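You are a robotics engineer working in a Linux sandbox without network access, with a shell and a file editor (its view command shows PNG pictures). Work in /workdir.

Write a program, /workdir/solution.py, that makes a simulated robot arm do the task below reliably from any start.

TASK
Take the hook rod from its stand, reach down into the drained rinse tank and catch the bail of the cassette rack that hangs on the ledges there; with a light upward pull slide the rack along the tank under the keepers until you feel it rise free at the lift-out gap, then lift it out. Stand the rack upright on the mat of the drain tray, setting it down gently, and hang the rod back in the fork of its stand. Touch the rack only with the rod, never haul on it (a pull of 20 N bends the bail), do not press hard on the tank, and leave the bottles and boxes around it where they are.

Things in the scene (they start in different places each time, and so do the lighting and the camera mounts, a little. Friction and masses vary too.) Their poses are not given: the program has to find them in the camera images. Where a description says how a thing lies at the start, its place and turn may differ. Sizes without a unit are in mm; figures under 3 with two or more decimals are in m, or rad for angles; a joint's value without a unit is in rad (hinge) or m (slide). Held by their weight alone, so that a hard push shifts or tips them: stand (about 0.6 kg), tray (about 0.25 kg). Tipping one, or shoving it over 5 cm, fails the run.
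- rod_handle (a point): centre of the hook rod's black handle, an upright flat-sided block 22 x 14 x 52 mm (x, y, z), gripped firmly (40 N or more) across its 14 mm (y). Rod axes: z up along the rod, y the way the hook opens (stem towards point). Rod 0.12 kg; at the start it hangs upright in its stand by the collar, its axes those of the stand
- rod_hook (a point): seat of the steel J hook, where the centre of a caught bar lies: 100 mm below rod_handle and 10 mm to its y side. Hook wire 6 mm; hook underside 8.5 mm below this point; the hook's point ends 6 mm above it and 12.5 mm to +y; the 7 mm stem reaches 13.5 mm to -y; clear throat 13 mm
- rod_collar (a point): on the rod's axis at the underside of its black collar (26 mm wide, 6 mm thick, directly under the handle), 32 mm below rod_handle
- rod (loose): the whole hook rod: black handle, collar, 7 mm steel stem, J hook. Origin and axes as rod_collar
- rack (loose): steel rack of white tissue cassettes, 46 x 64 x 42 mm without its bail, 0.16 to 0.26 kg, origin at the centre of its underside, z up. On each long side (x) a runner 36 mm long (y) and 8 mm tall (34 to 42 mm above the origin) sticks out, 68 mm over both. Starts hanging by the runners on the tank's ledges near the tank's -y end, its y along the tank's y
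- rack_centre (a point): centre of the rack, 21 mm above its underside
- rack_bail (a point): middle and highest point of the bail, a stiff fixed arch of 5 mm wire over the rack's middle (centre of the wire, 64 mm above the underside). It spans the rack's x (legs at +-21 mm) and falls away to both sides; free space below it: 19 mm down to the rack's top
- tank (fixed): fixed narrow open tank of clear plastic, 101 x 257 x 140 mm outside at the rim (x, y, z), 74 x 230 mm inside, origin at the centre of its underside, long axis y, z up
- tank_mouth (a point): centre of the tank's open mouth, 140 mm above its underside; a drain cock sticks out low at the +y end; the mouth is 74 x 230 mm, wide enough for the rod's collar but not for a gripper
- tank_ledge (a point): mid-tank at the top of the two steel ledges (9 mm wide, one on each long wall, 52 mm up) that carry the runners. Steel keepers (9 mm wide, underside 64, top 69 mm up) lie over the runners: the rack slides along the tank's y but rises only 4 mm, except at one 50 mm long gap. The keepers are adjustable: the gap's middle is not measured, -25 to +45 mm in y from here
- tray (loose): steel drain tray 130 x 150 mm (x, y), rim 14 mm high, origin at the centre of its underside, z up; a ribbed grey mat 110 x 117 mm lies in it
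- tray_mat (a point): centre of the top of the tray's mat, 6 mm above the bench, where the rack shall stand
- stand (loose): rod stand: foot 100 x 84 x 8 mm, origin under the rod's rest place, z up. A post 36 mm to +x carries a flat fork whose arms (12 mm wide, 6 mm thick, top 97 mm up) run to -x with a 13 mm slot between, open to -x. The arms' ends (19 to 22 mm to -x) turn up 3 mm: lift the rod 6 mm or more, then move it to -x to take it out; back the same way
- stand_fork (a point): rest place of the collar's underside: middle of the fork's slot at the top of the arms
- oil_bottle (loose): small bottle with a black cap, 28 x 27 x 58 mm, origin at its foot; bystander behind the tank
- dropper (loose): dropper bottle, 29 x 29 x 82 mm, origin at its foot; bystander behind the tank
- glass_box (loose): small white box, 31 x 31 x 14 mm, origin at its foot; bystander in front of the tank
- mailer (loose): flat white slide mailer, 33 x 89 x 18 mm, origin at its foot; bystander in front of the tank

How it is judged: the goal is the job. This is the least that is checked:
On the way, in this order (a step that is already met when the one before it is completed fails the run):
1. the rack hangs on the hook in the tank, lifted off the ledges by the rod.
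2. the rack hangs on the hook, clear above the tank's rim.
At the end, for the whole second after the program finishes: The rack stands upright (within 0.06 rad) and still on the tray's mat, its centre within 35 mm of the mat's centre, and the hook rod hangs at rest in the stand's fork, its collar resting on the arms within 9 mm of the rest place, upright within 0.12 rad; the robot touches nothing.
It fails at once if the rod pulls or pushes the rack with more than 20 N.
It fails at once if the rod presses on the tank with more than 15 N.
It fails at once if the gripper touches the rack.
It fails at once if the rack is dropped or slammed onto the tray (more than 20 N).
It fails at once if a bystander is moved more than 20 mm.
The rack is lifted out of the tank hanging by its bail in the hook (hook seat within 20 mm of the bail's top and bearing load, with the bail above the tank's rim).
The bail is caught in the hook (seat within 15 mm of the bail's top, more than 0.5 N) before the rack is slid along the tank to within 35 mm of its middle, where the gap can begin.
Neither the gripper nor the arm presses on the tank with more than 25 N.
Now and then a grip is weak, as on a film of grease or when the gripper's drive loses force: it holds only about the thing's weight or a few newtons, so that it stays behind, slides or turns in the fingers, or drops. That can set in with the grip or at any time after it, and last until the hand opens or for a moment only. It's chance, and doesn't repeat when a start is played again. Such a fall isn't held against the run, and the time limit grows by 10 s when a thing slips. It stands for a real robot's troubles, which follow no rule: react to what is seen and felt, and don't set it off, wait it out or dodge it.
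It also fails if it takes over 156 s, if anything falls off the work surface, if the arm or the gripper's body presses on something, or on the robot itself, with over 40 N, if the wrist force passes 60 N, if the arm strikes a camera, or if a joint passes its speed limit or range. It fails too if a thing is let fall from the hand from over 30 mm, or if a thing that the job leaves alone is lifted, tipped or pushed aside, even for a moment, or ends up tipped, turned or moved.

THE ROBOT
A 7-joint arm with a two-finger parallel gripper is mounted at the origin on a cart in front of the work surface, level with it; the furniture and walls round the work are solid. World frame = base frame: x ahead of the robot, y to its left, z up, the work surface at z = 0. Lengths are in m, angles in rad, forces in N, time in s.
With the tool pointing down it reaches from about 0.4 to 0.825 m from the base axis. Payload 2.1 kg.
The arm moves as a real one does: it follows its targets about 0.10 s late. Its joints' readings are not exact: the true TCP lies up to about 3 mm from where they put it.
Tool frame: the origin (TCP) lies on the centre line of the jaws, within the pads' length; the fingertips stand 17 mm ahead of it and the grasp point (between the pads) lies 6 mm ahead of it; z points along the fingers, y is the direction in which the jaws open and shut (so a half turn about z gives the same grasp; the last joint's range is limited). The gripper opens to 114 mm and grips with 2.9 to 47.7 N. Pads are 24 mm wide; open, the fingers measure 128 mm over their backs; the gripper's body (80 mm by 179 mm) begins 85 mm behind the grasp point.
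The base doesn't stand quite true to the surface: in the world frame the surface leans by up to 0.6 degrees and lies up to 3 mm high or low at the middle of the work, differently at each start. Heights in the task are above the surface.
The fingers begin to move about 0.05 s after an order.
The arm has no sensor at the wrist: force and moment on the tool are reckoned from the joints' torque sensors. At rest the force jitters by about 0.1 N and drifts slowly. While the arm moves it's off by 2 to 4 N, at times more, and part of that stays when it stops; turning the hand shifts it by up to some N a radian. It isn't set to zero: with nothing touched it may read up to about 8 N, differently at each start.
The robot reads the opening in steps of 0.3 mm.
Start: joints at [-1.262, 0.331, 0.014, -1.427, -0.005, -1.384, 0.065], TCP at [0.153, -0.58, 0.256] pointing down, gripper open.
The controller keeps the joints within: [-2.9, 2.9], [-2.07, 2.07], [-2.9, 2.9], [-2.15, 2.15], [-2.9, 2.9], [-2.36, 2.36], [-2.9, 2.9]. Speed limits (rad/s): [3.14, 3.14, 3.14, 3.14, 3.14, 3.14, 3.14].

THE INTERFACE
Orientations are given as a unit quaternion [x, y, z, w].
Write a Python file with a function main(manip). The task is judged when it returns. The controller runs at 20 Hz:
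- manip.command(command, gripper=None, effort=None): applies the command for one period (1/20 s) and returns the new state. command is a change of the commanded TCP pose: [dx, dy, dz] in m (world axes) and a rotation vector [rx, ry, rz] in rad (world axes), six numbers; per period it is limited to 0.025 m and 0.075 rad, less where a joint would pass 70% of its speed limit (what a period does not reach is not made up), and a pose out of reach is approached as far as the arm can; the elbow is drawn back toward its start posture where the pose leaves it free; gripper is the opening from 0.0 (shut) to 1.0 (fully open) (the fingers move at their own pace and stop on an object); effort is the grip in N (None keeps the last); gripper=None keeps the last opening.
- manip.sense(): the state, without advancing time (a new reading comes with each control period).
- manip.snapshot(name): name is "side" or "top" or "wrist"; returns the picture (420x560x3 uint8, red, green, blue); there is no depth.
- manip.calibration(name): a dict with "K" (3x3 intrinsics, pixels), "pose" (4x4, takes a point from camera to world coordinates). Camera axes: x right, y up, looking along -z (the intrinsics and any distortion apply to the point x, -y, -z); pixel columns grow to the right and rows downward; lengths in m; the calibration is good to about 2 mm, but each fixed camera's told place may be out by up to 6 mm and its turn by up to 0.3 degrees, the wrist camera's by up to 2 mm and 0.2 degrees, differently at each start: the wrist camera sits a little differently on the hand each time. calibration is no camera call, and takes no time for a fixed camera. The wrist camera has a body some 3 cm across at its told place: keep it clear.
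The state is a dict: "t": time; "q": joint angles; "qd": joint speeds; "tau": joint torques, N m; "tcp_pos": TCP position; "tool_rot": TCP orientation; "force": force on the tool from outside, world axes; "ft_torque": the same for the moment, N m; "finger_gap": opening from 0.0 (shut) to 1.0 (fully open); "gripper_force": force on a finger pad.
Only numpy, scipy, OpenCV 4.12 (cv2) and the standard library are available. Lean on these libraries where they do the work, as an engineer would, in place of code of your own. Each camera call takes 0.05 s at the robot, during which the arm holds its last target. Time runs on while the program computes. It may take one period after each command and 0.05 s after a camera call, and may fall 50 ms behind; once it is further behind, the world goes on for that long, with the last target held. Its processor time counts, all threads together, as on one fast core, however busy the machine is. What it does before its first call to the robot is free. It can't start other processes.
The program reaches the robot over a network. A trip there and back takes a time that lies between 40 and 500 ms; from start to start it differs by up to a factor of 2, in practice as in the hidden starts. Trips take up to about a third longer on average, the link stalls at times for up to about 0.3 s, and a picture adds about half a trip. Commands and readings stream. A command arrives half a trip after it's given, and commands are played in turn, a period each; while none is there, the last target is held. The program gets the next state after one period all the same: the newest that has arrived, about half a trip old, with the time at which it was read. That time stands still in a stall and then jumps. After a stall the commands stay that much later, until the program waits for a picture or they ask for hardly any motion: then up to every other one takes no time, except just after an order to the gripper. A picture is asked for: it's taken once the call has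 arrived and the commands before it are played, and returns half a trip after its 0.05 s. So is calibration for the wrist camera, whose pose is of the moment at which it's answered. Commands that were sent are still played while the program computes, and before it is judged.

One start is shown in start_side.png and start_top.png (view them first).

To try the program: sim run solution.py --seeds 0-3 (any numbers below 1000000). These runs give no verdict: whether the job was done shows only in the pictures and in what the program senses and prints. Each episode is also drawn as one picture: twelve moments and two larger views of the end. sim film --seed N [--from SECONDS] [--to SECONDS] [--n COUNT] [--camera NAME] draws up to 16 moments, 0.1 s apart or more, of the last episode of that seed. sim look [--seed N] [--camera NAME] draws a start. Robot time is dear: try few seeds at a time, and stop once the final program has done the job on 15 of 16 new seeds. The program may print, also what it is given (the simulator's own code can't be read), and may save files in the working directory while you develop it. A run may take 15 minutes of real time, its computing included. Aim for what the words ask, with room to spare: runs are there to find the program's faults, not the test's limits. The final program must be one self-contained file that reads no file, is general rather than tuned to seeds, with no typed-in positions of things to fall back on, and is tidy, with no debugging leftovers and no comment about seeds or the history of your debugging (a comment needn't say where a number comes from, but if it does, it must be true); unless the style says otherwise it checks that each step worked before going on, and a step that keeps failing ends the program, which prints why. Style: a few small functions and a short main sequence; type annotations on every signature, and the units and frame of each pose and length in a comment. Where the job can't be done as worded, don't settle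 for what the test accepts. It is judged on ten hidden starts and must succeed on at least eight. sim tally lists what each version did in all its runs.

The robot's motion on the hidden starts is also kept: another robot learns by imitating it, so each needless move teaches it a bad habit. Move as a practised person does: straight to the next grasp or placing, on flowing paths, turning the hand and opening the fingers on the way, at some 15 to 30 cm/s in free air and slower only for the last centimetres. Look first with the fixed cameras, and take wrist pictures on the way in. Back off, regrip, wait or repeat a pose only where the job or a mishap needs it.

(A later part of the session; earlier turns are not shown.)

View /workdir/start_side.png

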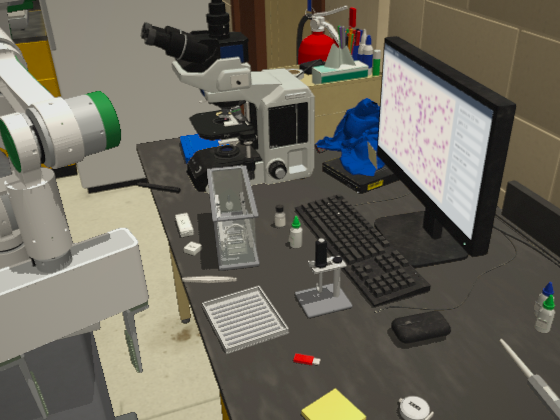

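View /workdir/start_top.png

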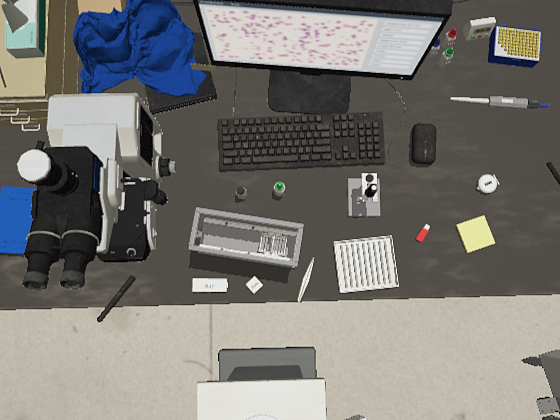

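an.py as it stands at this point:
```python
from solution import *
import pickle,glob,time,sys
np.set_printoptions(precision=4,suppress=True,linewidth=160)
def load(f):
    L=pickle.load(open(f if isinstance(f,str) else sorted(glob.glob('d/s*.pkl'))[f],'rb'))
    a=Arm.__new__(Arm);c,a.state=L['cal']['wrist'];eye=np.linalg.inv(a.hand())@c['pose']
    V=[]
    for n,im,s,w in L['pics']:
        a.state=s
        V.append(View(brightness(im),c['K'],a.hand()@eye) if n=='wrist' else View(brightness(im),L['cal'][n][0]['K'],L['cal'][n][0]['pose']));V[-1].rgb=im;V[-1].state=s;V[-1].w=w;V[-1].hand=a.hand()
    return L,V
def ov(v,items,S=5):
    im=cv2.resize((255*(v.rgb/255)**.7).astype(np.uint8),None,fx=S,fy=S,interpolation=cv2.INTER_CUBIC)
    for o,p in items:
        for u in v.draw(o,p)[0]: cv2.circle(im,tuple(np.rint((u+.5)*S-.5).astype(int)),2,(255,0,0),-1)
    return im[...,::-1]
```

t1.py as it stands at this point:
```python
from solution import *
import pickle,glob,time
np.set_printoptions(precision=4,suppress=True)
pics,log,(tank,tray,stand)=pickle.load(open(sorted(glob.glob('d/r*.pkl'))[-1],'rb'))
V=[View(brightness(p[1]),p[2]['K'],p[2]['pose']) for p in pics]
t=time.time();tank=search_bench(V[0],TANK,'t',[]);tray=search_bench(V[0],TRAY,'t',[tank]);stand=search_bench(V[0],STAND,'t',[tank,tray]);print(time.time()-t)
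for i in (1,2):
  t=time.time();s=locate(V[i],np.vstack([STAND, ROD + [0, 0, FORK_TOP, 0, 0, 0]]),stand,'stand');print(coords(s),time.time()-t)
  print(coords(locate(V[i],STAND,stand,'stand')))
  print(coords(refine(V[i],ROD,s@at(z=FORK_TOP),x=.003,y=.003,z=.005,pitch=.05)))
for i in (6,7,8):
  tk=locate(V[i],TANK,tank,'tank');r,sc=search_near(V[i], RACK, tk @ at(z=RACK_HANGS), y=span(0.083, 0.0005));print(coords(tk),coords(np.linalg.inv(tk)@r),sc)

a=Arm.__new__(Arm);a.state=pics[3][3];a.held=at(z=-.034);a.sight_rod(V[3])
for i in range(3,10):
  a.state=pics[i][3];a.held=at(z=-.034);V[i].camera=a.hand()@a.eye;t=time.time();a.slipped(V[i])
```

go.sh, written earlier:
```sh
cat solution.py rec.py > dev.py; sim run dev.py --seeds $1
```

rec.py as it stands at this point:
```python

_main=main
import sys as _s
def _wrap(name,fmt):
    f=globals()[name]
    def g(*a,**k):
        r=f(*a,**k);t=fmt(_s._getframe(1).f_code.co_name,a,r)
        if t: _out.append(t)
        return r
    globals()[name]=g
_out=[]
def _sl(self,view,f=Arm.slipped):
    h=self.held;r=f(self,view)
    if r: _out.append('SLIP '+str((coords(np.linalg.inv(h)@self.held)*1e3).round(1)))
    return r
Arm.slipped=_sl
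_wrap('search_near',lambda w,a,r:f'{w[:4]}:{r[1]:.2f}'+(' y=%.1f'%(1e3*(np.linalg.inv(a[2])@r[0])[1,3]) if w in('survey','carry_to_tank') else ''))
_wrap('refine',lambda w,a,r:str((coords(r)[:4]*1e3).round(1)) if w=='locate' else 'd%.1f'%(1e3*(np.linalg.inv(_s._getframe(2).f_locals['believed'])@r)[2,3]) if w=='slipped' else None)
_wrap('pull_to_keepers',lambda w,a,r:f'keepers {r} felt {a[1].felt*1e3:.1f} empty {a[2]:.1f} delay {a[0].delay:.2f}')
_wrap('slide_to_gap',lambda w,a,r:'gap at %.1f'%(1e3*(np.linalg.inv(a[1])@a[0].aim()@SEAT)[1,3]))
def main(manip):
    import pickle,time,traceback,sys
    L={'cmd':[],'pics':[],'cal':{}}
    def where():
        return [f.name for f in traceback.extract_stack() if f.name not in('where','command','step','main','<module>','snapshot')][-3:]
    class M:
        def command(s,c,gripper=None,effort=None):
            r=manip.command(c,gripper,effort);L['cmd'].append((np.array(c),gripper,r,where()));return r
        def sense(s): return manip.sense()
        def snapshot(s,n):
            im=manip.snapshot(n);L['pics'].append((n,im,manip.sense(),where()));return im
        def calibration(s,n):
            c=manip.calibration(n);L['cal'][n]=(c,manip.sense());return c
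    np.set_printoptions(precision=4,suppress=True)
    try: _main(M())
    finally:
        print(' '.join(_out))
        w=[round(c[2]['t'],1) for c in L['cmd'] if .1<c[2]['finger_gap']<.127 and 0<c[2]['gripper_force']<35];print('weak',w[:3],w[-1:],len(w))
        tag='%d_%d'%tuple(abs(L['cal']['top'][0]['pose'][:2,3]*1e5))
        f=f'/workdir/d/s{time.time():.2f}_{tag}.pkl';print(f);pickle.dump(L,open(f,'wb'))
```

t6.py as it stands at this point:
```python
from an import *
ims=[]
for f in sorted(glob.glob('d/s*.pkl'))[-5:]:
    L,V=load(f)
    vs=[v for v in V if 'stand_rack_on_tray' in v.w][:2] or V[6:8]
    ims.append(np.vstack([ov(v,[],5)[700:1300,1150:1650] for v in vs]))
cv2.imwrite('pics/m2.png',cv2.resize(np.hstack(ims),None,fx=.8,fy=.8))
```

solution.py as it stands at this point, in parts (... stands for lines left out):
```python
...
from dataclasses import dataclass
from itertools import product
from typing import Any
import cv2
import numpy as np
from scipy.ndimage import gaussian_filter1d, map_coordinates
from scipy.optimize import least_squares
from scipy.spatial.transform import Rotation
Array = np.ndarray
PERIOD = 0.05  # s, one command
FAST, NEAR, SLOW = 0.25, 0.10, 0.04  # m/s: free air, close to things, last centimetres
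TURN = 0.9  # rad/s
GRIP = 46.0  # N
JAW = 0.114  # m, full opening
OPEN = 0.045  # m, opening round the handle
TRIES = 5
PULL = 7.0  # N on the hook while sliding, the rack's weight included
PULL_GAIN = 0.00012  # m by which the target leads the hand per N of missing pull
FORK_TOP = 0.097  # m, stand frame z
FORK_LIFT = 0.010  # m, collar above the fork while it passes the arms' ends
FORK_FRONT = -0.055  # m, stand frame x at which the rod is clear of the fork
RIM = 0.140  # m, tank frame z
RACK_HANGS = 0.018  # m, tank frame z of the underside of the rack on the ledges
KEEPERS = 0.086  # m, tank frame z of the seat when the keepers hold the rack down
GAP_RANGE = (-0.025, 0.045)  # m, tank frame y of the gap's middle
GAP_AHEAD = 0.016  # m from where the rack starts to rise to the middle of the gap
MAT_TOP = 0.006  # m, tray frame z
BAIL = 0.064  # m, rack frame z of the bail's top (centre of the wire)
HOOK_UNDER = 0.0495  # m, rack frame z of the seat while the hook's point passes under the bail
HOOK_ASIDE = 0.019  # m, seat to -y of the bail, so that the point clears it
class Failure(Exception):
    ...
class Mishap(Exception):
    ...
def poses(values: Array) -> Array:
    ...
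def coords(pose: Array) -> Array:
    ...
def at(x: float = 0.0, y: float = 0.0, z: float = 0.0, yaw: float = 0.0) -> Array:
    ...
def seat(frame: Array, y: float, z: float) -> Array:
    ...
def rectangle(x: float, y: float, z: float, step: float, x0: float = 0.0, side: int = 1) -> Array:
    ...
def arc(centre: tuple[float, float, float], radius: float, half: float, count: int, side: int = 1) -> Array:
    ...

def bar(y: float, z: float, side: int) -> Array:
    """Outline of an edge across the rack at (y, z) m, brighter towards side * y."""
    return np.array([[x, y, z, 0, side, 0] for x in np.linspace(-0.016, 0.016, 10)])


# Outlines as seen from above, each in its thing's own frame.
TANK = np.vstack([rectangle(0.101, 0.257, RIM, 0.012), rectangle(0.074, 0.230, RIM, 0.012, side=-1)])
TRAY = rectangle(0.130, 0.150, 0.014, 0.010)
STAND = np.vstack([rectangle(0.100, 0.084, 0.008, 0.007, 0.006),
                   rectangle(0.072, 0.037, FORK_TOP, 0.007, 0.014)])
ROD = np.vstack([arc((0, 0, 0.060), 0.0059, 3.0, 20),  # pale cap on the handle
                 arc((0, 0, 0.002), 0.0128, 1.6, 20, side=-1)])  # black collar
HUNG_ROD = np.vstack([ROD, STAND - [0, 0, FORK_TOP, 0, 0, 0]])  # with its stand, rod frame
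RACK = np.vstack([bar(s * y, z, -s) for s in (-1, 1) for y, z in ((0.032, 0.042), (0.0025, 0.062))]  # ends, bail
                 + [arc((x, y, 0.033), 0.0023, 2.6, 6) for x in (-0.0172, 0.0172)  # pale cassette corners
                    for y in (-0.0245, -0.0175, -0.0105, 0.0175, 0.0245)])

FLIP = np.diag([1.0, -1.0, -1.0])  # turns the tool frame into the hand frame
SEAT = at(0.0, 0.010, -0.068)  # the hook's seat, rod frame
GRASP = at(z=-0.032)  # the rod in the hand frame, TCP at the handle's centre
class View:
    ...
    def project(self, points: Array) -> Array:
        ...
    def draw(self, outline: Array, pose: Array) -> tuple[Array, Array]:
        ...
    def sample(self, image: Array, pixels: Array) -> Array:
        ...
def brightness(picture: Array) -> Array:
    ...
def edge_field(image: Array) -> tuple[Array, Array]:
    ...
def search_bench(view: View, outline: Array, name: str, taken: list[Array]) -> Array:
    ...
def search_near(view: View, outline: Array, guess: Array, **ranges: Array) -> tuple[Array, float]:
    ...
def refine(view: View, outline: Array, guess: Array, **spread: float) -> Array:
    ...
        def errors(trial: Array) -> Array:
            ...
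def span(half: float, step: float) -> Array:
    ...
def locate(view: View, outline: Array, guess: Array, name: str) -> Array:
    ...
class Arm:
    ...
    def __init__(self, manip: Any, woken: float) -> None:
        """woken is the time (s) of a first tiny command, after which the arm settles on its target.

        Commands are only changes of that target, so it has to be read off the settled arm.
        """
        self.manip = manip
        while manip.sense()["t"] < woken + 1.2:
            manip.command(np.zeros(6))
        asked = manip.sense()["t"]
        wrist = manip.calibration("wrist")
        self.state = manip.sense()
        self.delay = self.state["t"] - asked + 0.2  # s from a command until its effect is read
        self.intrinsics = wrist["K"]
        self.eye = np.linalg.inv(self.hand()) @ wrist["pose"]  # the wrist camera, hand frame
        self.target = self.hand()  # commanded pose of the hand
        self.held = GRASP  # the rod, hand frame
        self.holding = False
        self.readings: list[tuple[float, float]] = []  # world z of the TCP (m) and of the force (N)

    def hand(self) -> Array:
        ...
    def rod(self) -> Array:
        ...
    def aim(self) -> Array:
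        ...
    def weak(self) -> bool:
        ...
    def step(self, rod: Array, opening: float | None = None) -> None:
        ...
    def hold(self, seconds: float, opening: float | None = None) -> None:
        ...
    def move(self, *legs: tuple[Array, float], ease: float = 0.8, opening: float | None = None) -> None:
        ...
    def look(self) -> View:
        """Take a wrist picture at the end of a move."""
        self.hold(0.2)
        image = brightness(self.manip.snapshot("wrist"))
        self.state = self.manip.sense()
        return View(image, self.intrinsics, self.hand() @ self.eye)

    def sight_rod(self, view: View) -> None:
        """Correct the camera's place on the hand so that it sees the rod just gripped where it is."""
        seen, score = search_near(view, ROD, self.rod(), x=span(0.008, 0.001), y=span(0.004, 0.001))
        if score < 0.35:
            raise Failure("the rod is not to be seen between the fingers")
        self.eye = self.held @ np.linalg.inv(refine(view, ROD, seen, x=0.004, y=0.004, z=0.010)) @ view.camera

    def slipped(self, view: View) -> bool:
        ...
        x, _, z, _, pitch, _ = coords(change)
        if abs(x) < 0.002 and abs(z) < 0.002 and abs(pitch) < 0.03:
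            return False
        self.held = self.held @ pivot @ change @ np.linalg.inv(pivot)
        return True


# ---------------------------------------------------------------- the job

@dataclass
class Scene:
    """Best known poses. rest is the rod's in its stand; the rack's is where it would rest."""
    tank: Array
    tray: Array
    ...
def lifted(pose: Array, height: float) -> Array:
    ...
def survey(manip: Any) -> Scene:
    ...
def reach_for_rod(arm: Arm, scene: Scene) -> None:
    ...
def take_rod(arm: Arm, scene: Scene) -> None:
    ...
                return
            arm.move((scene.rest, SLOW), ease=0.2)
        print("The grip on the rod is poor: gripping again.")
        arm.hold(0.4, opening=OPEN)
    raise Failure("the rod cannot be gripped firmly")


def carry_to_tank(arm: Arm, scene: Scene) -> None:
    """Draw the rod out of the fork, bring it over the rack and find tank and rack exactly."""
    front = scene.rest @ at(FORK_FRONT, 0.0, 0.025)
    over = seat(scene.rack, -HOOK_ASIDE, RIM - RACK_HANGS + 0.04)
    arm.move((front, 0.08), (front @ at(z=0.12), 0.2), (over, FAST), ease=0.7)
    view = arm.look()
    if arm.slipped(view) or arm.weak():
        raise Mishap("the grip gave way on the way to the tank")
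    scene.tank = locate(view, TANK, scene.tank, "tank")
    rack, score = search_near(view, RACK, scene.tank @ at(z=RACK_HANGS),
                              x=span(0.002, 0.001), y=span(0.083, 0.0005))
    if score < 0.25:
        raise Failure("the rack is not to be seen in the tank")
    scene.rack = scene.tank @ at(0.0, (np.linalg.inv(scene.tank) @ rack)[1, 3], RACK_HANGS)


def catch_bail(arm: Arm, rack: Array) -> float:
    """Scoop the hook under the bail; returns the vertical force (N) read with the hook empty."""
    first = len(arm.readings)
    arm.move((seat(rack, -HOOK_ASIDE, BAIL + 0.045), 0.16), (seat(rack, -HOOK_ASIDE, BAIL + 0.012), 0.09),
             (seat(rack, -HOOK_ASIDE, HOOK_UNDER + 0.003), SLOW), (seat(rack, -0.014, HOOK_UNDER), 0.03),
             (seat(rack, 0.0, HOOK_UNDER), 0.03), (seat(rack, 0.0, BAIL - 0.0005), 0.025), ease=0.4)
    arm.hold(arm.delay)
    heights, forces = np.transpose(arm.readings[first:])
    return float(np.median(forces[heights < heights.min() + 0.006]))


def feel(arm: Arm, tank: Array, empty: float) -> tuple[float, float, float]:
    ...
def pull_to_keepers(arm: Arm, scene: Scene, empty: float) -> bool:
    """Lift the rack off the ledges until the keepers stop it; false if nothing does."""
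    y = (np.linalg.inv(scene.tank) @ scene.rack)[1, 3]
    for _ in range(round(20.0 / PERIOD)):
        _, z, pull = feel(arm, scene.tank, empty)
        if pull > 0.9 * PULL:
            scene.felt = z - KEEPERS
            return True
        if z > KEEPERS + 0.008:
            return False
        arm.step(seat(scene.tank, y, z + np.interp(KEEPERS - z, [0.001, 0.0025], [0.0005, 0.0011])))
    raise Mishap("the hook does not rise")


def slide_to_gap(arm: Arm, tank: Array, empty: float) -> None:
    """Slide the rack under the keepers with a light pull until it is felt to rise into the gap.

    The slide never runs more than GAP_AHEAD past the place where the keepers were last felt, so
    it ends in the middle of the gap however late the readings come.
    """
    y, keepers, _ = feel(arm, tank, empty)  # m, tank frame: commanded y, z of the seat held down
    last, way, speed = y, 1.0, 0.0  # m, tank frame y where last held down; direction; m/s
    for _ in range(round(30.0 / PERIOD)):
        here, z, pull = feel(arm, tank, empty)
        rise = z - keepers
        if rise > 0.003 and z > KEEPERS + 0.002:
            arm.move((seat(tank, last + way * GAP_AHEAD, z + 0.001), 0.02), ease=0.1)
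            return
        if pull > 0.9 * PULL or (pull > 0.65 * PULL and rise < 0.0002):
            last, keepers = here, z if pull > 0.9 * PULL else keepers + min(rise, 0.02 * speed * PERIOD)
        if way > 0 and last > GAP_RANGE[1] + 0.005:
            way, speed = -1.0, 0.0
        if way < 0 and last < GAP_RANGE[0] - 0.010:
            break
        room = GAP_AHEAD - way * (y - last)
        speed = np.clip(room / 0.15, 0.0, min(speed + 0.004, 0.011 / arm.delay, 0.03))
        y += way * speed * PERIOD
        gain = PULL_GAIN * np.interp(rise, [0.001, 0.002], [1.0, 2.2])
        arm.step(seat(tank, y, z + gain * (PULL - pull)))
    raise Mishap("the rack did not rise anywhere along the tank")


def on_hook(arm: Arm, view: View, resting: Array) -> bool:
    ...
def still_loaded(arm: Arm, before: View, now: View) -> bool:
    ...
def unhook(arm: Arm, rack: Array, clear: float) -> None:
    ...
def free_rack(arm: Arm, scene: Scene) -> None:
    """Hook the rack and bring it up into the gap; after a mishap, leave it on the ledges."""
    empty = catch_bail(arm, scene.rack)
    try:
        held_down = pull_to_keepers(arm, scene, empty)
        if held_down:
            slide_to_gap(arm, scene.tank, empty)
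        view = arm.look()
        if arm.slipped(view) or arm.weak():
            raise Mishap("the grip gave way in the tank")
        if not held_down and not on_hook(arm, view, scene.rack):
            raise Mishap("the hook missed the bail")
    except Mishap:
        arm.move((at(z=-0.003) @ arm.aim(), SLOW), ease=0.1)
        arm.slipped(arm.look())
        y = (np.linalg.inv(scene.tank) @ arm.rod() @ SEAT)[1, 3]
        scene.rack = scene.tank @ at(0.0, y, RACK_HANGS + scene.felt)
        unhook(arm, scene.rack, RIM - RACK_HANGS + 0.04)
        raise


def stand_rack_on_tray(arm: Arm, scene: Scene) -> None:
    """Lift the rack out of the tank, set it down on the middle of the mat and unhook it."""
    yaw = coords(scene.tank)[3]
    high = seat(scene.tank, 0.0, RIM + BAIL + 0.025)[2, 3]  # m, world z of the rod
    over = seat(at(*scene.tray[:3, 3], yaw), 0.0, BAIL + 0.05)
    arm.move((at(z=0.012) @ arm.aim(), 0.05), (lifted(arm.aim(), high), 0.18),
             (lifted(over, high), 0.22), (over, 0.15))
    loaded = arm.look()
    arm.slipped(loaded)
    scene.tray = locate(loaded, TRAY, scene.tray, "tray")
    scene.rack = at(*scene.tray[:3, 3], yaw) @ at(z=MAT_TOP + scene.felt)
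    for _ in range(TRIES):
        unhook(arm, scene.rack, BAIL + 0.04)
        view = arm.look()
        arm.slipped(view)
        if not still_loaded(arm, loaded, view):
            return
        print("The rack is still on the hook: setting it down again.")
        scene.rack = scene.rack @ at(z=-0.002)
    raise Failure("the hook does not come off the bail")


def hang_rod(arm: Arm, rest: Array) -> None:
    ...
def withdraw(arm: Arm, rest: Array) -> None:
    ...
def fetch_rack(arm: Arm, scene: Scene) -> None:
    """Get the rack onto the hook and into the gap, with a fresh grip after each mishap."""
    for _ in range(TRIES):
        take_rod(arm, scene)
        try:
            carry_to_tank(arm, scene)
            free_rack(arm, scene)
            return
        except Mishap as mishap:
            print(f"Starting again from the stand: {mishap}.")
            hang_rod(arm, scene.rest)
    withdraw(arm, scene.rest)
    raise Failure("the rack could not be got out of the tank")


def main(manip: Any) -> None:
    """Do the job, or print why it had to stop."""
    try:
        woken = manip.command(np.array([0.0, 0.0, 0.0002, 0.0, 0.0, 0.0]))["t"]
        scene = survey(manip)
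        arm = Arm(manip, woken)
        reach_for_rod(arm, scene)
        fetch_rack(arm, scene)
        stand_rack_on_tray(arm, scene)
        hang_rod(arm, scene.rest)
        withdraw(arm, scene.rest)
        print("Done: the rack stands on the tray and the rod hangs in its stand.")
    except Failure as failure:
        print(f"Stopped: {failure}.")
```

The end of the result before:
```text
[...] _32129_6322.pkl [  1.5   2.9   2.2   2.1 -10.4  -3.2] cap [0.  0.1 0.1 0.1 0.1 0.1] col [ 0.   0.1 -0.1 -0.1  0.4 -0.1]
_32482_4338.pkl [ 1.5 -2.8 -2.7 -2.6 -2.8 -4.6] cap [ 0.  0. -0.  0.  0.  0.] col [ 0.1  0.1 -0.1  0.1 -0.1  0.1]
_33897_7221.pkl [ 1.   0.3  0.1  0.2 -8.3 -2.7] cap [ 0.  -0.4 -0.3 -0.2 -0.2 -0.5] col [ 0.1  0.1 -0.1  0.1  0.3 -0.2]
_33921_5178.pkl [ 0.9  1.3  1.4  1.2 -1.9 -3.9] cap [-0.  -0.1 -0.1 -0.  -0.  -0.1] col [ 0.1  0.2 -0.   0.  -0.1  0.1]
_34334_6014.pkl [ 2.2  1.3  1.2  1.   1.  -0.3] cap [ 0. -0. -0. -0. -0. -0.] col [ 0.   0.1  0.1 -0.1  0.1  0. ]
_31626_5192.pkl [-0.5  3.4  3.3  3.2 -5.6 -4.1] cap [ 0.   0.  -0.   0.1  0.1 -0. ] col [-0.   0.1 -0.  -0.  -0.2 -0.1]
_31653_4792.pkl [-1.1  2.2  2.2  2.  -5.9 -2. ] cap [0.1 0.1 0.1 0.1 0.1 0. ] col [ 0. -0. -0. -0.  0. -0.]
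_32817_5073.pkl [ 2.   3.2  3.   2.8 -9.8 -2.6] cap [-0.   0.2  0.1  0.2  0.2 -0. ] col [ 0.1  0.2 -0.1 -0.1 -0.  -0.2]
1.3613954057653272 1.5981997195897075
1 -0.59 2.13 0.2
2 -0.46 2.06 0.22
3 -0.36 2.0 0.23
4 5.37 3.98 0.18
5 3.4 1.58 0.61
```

```bash
cd /workdir; python3 - <<'E'
s=open('solution.py').read()
def R(a,b):
    global s
    assert a in s,a
    s=s.replace(a,b)
a=s.index("ROD = np.vstack([arc(");b=s.index("HUNG_ROD =")
s=s[:a]+'''CAP = arc((0.0, 0.0, 0.060), 0.0059, 3.0, 20)  # pale disc on top of the handle
ROD = np.vstack([CAP, arc((0.0, 0.0, 0.002), 0.0128, 0.9, 14, side=-1)])  # and the collar's front
'''+s[b:]
a=s.index("    def sight_rod(");b=s.index("# ---------------------------------------------------------------- the job")
s=s[:a]+'''    def find_cap(self, view: View) -> float:
        """How far (m, rod frame x) the handle's cap appears from where it is believed to be."""
        pose, _ = search_near(view, CAP, self.rod(), x=span(0.010, 0.0005))
        return (np.linalg.inv(self.rod()) @ refine(view, CAP, pose, x=0.002))[0, 3]

    def sight_rod(self, view: View) -> None:
        """Correct the camera's place on the hand so that it sees the rod just gripped where it is."""
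        seen, score = search_near(view, ROD, self.rod(), x=span(0.008, 0.001), y=span(0.004, 0.001))
        if score < 0.35:
            raise Failure("the rod is not to be seen between the fingers")
        self.eye = self.held @ np.linalg.inv(refine(view, ROD, seen, x=0.004, y=0.004)) @ view.camera
        self.cap = self.find_cap(View(view.image, view.intrinsics, self.hand() @ self.eye))

    def slipped(self, view: View) -> bool:
        """Whether the rod has slid or turned in the fingers; if so, follow its new pose."""
        if abs(self.find_cap(view) - self.cap) < 0.001:
            return False
        pivot = at(z=0.030)  # middle of the gripped part, rod frame
        outline = ROD - np.r_[pivot[:3, 3], 0, 0, 0]
        believed = self.rod() @ pivot
        pose, score = search_near(view, outline, believed, z=np.arange(-0.036, 0.013, 0.001),
                                  pitch=span(0.04, 0.02))
        turned, better = search_near(view, outline, believed, z=np.arange(-0.036, 0.013, 0.002),
                                     pitch=span(0.48, 0.04), x=span(0.014, 0.002))
        if better > score + 0.08:
            pose, score = turned, better
        if score < 0.35:
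            raise Failure("the rod is not to be seen between the fingers")
        pose = refine(view, outline, pose, x=0.0005, z=0.005, pitch=0.05)
        self.held = np.linalg.inv(self.hand()) @ pose @ np.linalg.inv(pivot)
        self.cap = self.find_cap(view)
        return True


'''+s[b:]
R("        self.holding = False\n        self.readings","        self.cap = 0.0  # m, what find_cap gives while the rod has not slipped\n        self.holding = False\n        self.readings")
R("z + np.interp(KEEPERS - z, [0.001, 0.0025], [0.0005, 0.0011])))","z + min(PULL_GAIN * (1.6 * PULL - pull), 0.0011)))")
open('solution.py','w').write(s)
E
cat > t1.py <<'E'
from an import *
pics,log,_=pickle.load(open(sorted(glob.glob('d/r*.pkl'))[-1],'rb'))
V=[View(brightness(p[1]),p[2]['K'],p[2]['pose']) for p in pics]
a=Arm.__new__(Arm);a.state=pics[3][3];a.held=H=at(z=-.034);a.sight_rod(V[3]);c=a.cap
for i in range(3,10):
  a.state=pics[i][3];a.held=H;a.cap=c;V[i].camera=a.hand()@a.eye;t=time.time();print(a.slipped(V[i]),coords(np.linalg.inv(H@at(z=.03))@a.held@at(z=.03))*1e3,round(time.time()-t,2))
R=[]
for f in sorted(glob.glob('d/s*.pkl'))[4:]:
    L,V=load(f)
    it=[i for i,v in enumerate(V) if 'carry_to_tank' in v.w][-1];g=V[it-2]
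    a.state=g.state;a.held=GRASP;a.sight_rod(g);o=[]
    for v in V[it-1:-1]: a.state=v.state;v.camera=v.hand@a.eye;o.append(round((a.find_cap(v)-a.cap)*1e3,1))
    v=V[it];cs=[c[2] for c in L['cmd'] if 'slide_to_gap' in c[3]][:45];k=np.argmin([c['force'][2] for c in cs]);K=cs[k]['tcp_pos'][2]-.186
    t0=search_bench(V[0],TANK,'',[]);r=[]
    for A,B in ((.074,.23),(.074,.232),(.076,.232),(.076,.233)):
        M=np.vstack([rectangle(0.101, 0.257, RIM, 0.012),rectangle(A,B, RIM, 0.012, side=-1)]);r.append((locate(v,M,t0,'')[2,3]-K)*1e3)
    R.append(r);print(f[-15:],*o,np.round(r,1))
print(np.mean(R,0),np.std(R,0))
E
python3 t1.py
```

```text
False [0. 0. 0. 0. 0. 0.] 0.01
True [ -0.0318   0.     -11.6211   0.      -8.8411  -0.    ] 0.13
False [0. 0. 0. 0. 0. 0.] 0.01
True [  10.795    -0.      -13.8341   -0.     -242.9983    0.    ] 0.12
False [0. 0. 0. 0. 0. 0.] 0.01
True [  10.9265    0.      -13.694     0.     -230.8995   -0.    ] 0.11
True [  10.9329   -0.      -13.716    -0.     -232.8558    0.    ] 0.12
_33187_6143.pkl 0.0 -0.0 -0.0 0.0 -0.0 0.0 0.3 [-1.1 -2.  -2.9 -3.6]
_35598_4863.pkl 0.0 0.0 0.0 -0.0 -0.0 -0.0 [2.7 2.3 1.9 1.5]
_32818_6680.pkl -0.0 0.0 -0.0 0.1 0.1 -0.0 [2.8 2.4 2.  1.8]
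_35480_4873.pkl 0.2 -0.1 -0.1 -0.1 -0.1 -0.1 -0.1 0.0 0.0 [4.5 4.2 3.8 3.5]
_32129_6322.pkl 0.0 0.1 0.1 0.1 0.1 0.1 [1.5 1.2 0.8 0.6]
_32482_4338.pkl 0.0 0.0 -0.0 0.0 0.0 0.0 [ 1.7  0.3 -2.  -1.8]
_33897_7221.pkl 0.0 -0.4 -0.3 -0.2 -0.2 -0.5 [1.  1.1 0.5 0.6]
_33921_5178.pkl -0.0 -0.1 -0.1 -0.0 -0.0 -0.1 [ 0.8  0.5 -0.2 -0.5]
_34334_6014.pkl 0.1 -0.0 -0.0 -0.0 -0.0 0.0 [2.2 1.4 1.1 0.6]
_31626_5192.pkl 0.0 0.1 0.0 0.2 0.2 0.0 [-0.5 -0.9 -1.4 -1.8]
_31653_4792.pkl 0.1 0.1 0.1 0.2 0.1 0.0 [-1.4 -1.6 -2.  -2.2]
_32817_5073.pkl -0.0 0.1 0.0 0.2 0.1 0.0 [2.  1.8 1.3 1.1]
[ 1.3598  0.8836  0.2435 -0.0135] [1.6259 1.6884 1.9074 1.9264]
```

```bash
cd /workdir; python3 - <<'E'
s=open('solution.py').read()
def R(a,b):
    global s
    assert a in s,a
    s=s.replace(a,b)
R("ROD = np.vstack([CAP, arc((0.0, 0.0, 0.002), 0.0128, 0.9, 14, side=-1)])  # and the collar's front",
"COLLAR = arc((0.0, 0.0, 0.002), 0.0128, 0.9, 14, side=-1)  # the part that the fingers leave in view\nROD = np.vstack([CAP, COLLAR])")
R('''        if abs(self.find_cap(view) - self.cap) < 0.001:
''','''        collar_there = search_near(view, COLLAR, self.rod(), x=span(0.001, 0.0005))[1] > 0.35
        if collar_there and abs(self.find_cap(view) - self.cap) < 0.001:
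''')
R("TANK = np.vstack([rectangle(0.101, 0.257, RIM, 0.012), rectangle(0.074, 0.230, RIM, 0.012, side=-1)])",
"TANK = np.vstack([rectangle(0.101, 0.258, RIM, 0.012), rectangle(0.074, 0.231, RIM, 0.012, side=-1)])")
R("BAIL - 0.0005), 0.025)","BAIL - 0.001), 0.025)")
open('solution.py','w').write(s)
t=open('t1.py').read()
t=t.replace("o.append(round((a.find_cap(v)-a.cap)*1e3,1))","o.append(round(search_near(v,COLLAR,a.rod(),x=span(.001,.0005))[1],2))").replace("((.074,.23),(.074,.232),(.076,.232),(.076,.233))","((.074,.231),)").replace("0.101, 0.257","0.101, 0.258").replace("print(a.slipped(V[i]),","print(search_near(V[i],COLLAR,a.rod(),x=span(.001,.0005))[1],a.slipped(V[i]),")
open('t1.py','w').write(t)
E
python3 t1.py
```

```text
0.8571870817188739 False [0. 0. 0. 0. 0. 0.] 0.02
0.6385434613867963 True [ -0.0318   0.     -11.6211   0.      -8.8411  -0.    ] 0.16
0.2679706512839532 True [  11.9636    0.      -11.3518    0.     -242.3091    0.    ] 0.12
0.1232730781135556 True [  10.795    -0.      -13.8341   -0.     -242.9983    0.    ] 0.11
0.18999628321518686 True [  10.918     0.      -13.7389    0.     -233.4297   -0.    ] 0.11
0.1704122981244636 True [  10.9265    0.      -13.694     0.     -230.8995   -0.    ] 0.11
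0.20981004383979102 True [  10.9329   -0.      -13.716    -0.     -232.8558    0.    ] 0.12
_33187_6143.pkl 0.88 0.88 0.89 0.89 0.9 0.9 0.86 [-2.1]
_35598_4863.pkl 0.85 0.84 0.85 0.84 0.85 0.65 [1.7]
_32818_6680.pkl 0.91 0.86 0.88 0.88 0.9 0.88 [1.9]
_35480_4873.pkl 0.85 0.82 0.84 0.8 0.83 0.84 0.84 0.84 0.71 [3.6]
_32129_6322.pkl 0.89 0.88 0.87 0.88 0.86 0.88 [0.6]
_32482_4338.pkl 0.91 0.89 0.9 0.91 0.9 0.86 [0.6]
_33897_7221.pkl 0.89 0.86 0.87 0.86 0.83 0.89 [0.1]
_33921_5178.pkl 0.88 0.88 0.88 0.87 0.89 0.8 [-0.1]
_34334_6014.pkl 0.91 0.89 0.89 0.9 0.91 0.89 [1.4]
_31626_5192.pkl 0.91 0.88 0.91 0.91 0.9 0.9 [-1.5]
_31653_4792.pkl 0.89 0.89 0.9 0.87 0.9 0.87 [-1.8]
_32817_5073.pkl 0.83 0.79 0.82 0.82 0.84 0.83 [1.1]
[0.4641] [1.5987]
```

```bash
cd /workdir; sed -i 's/x=span(0.001, 0.0005))\[1\] > 0.35/x=span(0.001, 0.0005))[1] > 0.45/' solution.py; python3 - <<'E'
r=open('rec.py').read()
r=r.replace("lambda w,a,r:f'{w[:4]}:{r[1]:.2f}'+","lambda w,a,r:None if w in('find_cap',) else f'{w[:4]}:{r[1]:.2f}'+").replace("0<c[2]['gripper_force']<35]","0<c[2]['gripper_force']<35 and 'withdraw' not in c[3]]")
open('rec.py','w').write(r)
E
sh go.sh 13-18 | grep -v drawn; python3 plot.py 6
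```

View /workdir/pics/p.png

```text
seed 13: ran (43.68 s, 0.4 s of it while the program computed)
  peaks (forces smoothed over 0.04 s; joint_speed as a share of its limit): {'wrist_N': 9.18, 'joint_speed': 0.22}
  printed:
    Done: the rack stands on the tray and the rod hangs in its stand.
    surv:0.25 y=-53.0 loca:0.63 [ 431.2 -291.6   96.     6. ] sigh:0.76 slip:0.89 slip:0.85 loca:0.56 [607.8  19.3  -0.6  37.4] carr:0.32 y=-52.5 keepers True felt -1.0 empty 0.1 delay 0.56 gap at 38.2 slip:0.88 slip:0.87 loca:0.71 [ 610.7 -340.7    3.4  -48.3] slip:0.88 slip:0.89 with:0.81
    weak [] [] 0
    /workdir/d/s1799215743.21_35294_6888.pkl
seed 14: ran (43.4 s, 0.36 s of it while the program computed)
  peaks (forces smoothed over 0.04 s; joint_speed as a share of its limit): {'wrist_N': 9.03, 'joint_speed': 0.28}
  printed:
    Done: the rack stands on the tray and the rod hangs in its stand.
    surv:0.40 y=-56.0 loca:0.58 [ 588.4 -291.5   96.8 -117.6] sigh:0.76 slip:0.87 slip:0.83 loca:0.49 [544.9 -35.6  -1.2 278.9] carr:0.55 y=-57.0 keepers True felt -0.5 empty -1.6 delay 0.66 gap at 8.9 slip:0.85 slip:0.85 loca:0.73 [ 430.8 -263.2    1.8   10.1] slip:0.84 slip:0.83 with:0.84
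    weak [] [] 0
    /workdir/d/s1799215743.26_31434_5003.pkl
seed 15: ran (41.38 s, 0.38 s of it while the program computed)
  peaks (forces smoothed over 0.04 s; joint_speed as a share of its limit): {'wrist_N': 9.57, 'joint_speed': 0.18}
  printed:
    Done: the rack stands on the tray and the rod hangs in its stand.
    surv:0.30 y=-51.0 loca:0.55 [ 593.1 -331.7   90.1  266.1] sigh:0.80 slip:0.87 slip:0.84 loca:0.64 [551.    1.5  -2.4 169.3] carr:0.53 y=-52.5 keepers True felt -3.2 empty -0.2 delay 0.62 gap at -24.8 slip:0.84 slip:0.86 loca:0.79 [ 430.4 -266.6   -1.   241.6] slip:0.86 slip:0.83 with:0.76
    weak [] [] 0
    /workdir/d/s1799215748.09_32204_7725.pkl
seed 16: ran (45.98 s, 0.35 s of it while the program computed)
  peaks (forces smoothed over 0.04 s; joint_speed as a share of its limit): {'wrist_N': 10.25, 'joint_speed': 0.23}
  printed:
    Done: the rack stands on the tray and the rod hangs in its stand.
    surv:0.26 y=-54.0 loca:0.70 [ 432.5 -277.9  100.7 -120.3] sigh:0.75 slip:0.84 slip:0.79 loca:0.45 [525.8  23.4   1.5  -2.1] carr:0.58 y=-55.0 keepers True felt 0.6 empty 0.5 delay 0.73 gap at -25.5 slip:0.84 slip:0.80 loca:0.54 [ 611.7 -341.8   -9.8  297.4] slip:0.82 slip:0.86 with:0.86
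    weak [] [] 0
    /workdir/d/s1799215747.28_32066_5005.pkl
seed 17: ran (44.9 s, 0.4 s of it while the program computed)
  peaks (forces smoothed over 0.04 s; joint_speed as a share of its limit): {'wrist_N': 9.0, 'joint_speed': 0.16}
  printed:
    Done: the rack stands on the tray and the rod hangs in its stand.
    surv:0.27 y=-59.0 loca:0.69 [ 610.  -309.6   95.7 -183.3] sigh:0.81 slip:0.88 slip:0.85 loca:0.46 [498.9  40.2   1.4 -38.9] carr:0.58 y=-62.0 keepers True felt -1.5 empty -1.4 delay 0.61 gap at -3.8 slip:0.88 slip:0.88 loca:0.68 [ 431.2 -270.1    2.1 -271.3] slip:0.87 slip:0.71 with:0.88
    weak [] [] 0
    /workdir/d/s1799215789.46_33861_5393.pkl
seed 18: ran (47.19 s, 0.39 s of it while the program computed)
  peaks (forces smoothed over 0.04 s; joint_speed as a share of its limit): {'wrist_N': 9.79, 'joint_speed': 0.18}
  printed:
    Done: the rack stands on the tray and the rod hangs in its stand.
    surv:0.25 y=-60.0 loca:0.55 [ 607.3 -311.7   99.9   80.4] sigh:0.77 slip:0.90 slip:0.87 loca:0.59 [573.9  36.7   1.4 -61.5] carr:0.48 y=-61.0 keepers True felt 1.0 empty -0.9 delay 0.72 gap at 9.8 slip:0.90 slip:0.91 loca:0.67 [ 446.6 -274.     3.7 -278.5] slip:0.91 slip:0.88 with:0.87
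    weak [] [] 0
    /workdir/d/s1799215793.75_30374_6530.pkl
6 run
['d/s1799215743.21_35294_6888.pkl', 'd/s1799215743.26_31434_5003.pkl', 'd/s1799215747.28_32066_5005.pkl', 'd/s1799215748.09_32204_7725.pkl', 'd/s1799215789.46_33861_5393.pkl', 'd/s1799215793.75_30374_6530.pkl']
```

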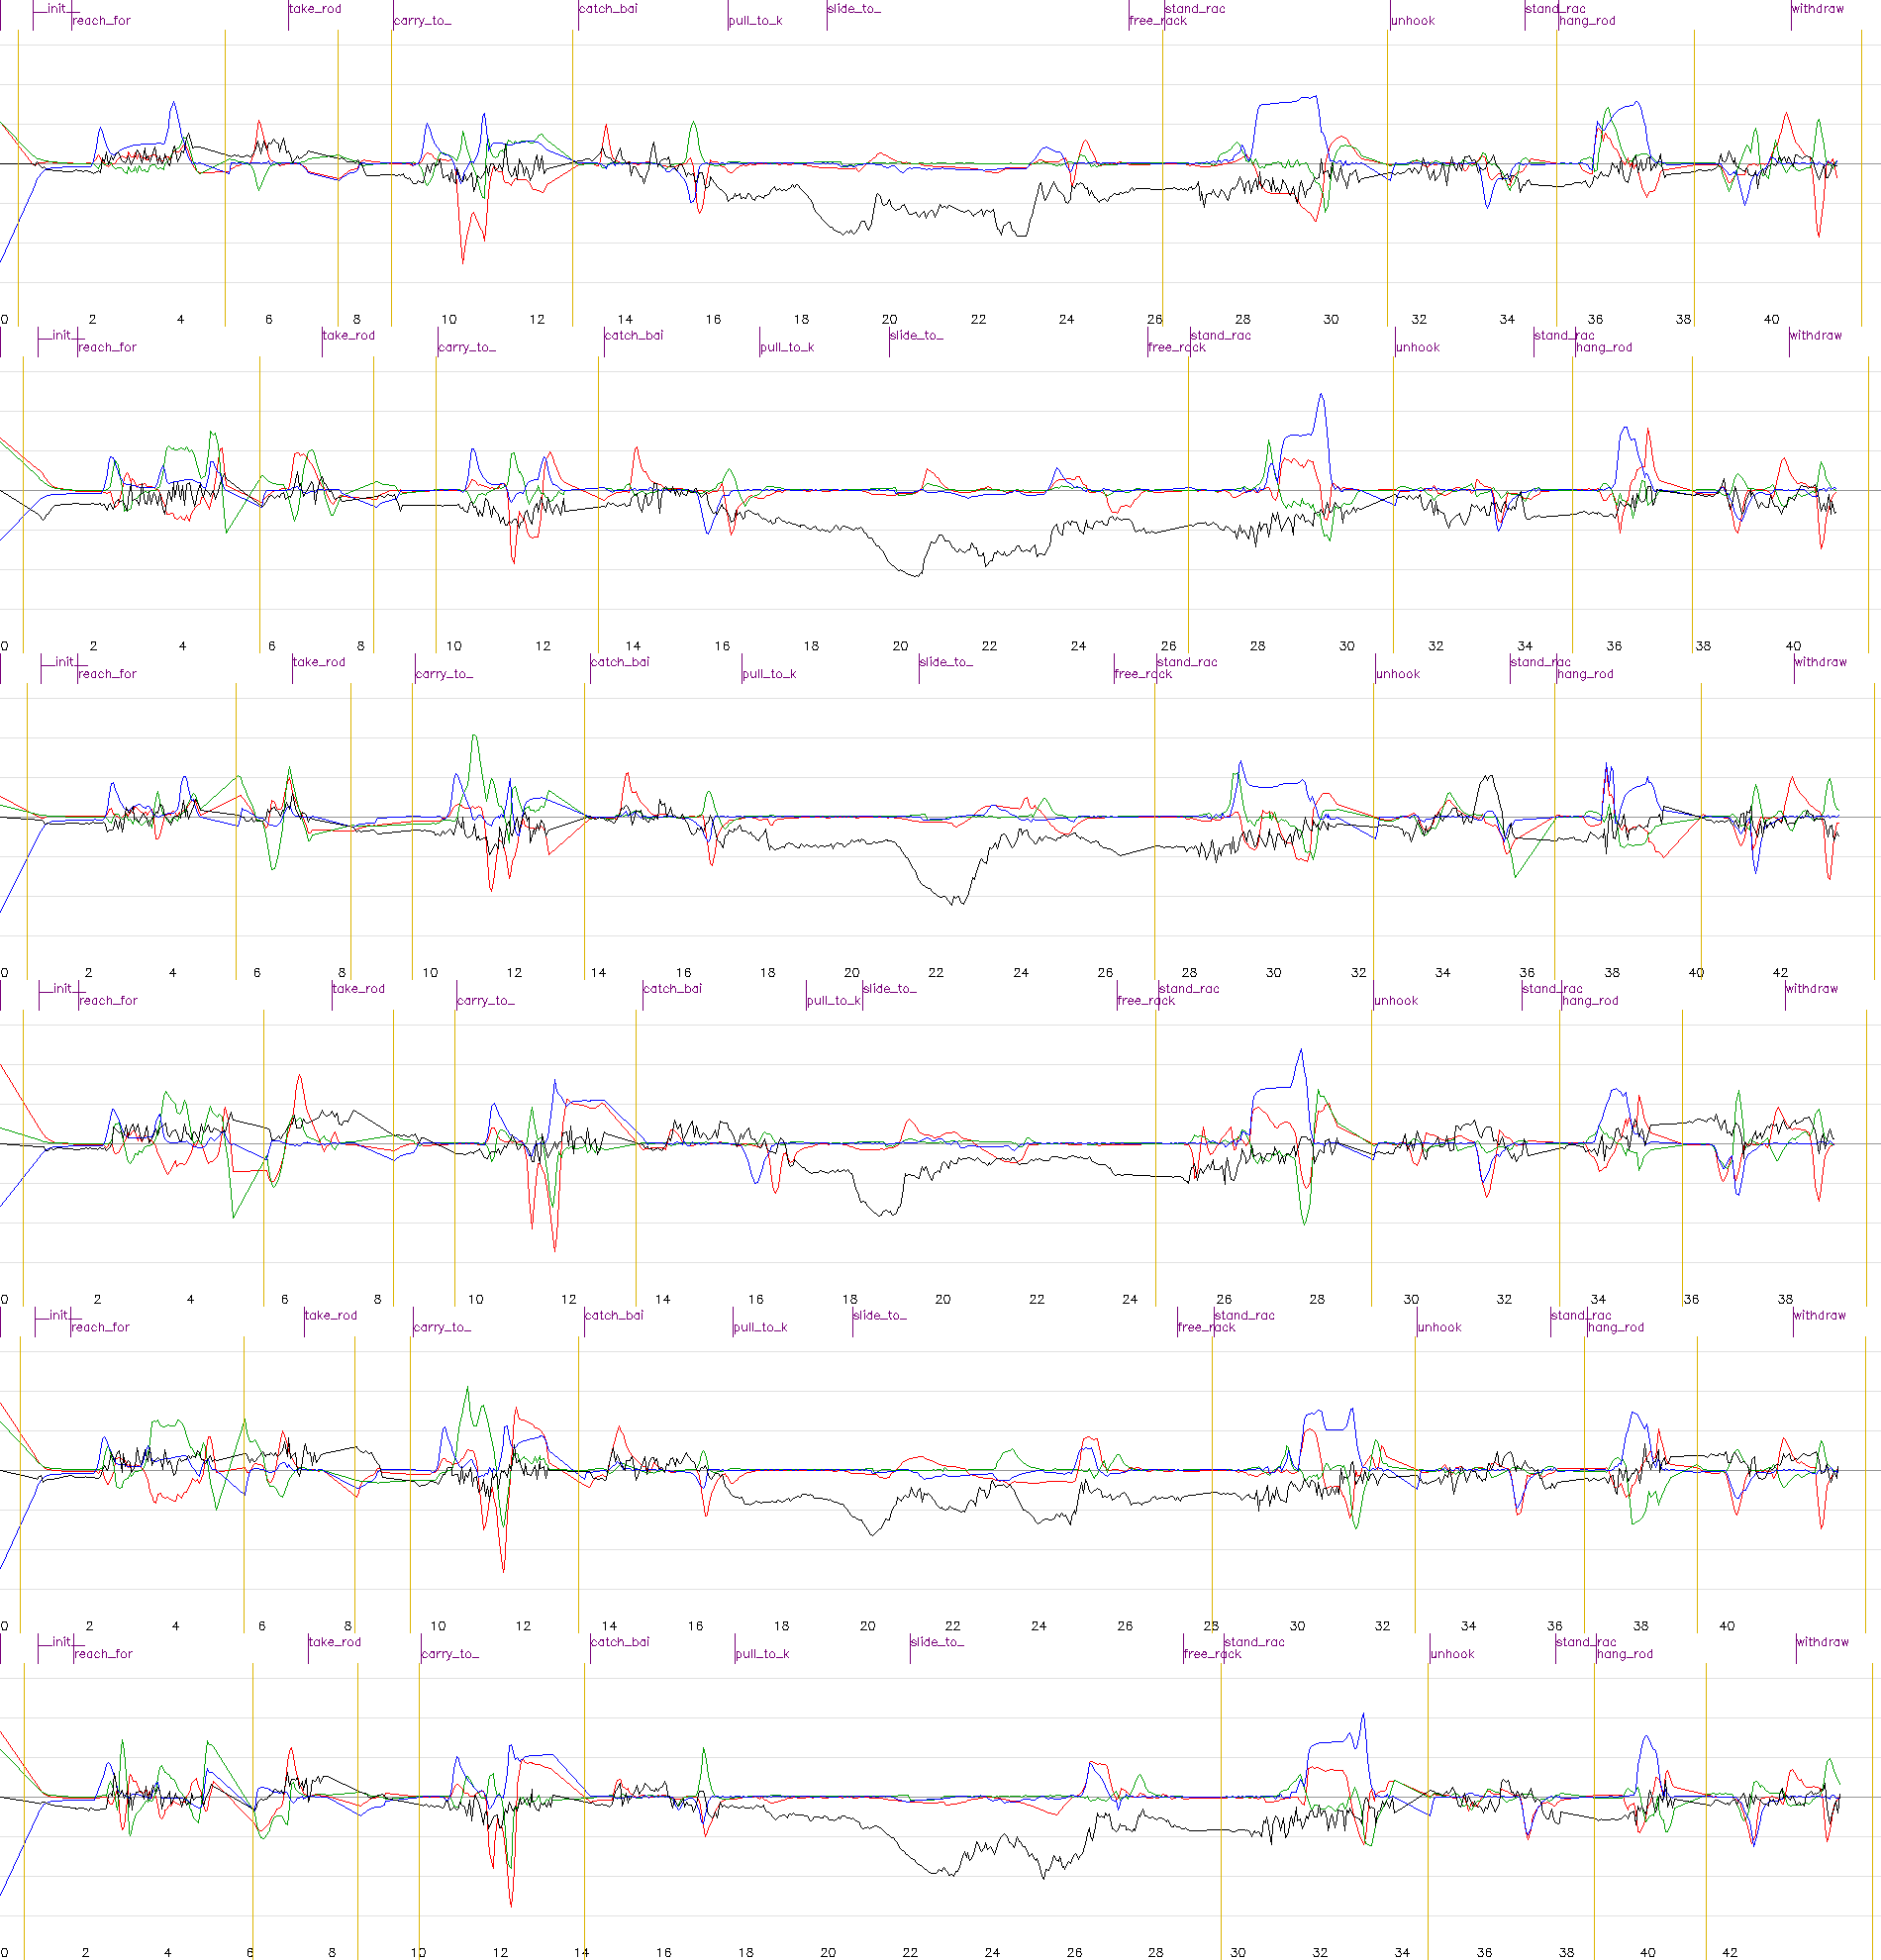

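```bash
cd /workdir; cat > t13.py <<'E'
from an import *
rows=[];tr_=[]
for f in sorted(glob.glob('d/s*.pkl'))[8:]:
    L,V=load(f)
    it=[i for i,v in enumerate(V) if 'carry_to_tank' in v.w][-1];v=V[it];g=V[it+1]
    t0=search_bench(V[0],TANK,'',[]);t=locate(v,TANK,t0,'')
    y=(np.linalg.inv(t)@g.hand@GRASP@SEAT)[1,3]
    X,Y=np.meshgrid(np.arange(-.018,-.045,-.00025),np.arange(.06,-.06,-.00025)+y,indexing='ij')
    P=np.dstack([X,Y,X*0+.069])@t[:3,:3].T+t[:3,3]
    im=cv2.remap((255*(v.rgb/255)**.7).astype(np.uint8),v.project(P).astype(np.float32),None,cv2.INTER_CUBIC)
    im[::3,140]=im[::3,340]=(255,0,0);cv2.putText(im,'%.0f'%(y*1e3),(5,15),0,.5,(255,0,0));rows.append(im[...,::-1])
    w=[v for v in V if 'stand_rack_on_tray' in v.w][0];tr=search_bench(V[0],TRAY,'',[t0]);p=locate(w,TRAY,tr,'')
    if '32066' in f or '32482' in f or '33897' in f: tr_.append(ov(w,[(TRAY,p)],4)[400:1120,840:1480])
rows+=[rows[0]*0]*4
cv2.imwrite('pics/m2.png',np.vstack([np.hstack(rows[i*4:i*4+4]) for i in range(4)]+[np.hstack(tr_)]))
E
python3 t13.py
```

View /workdir/pics/m2.png

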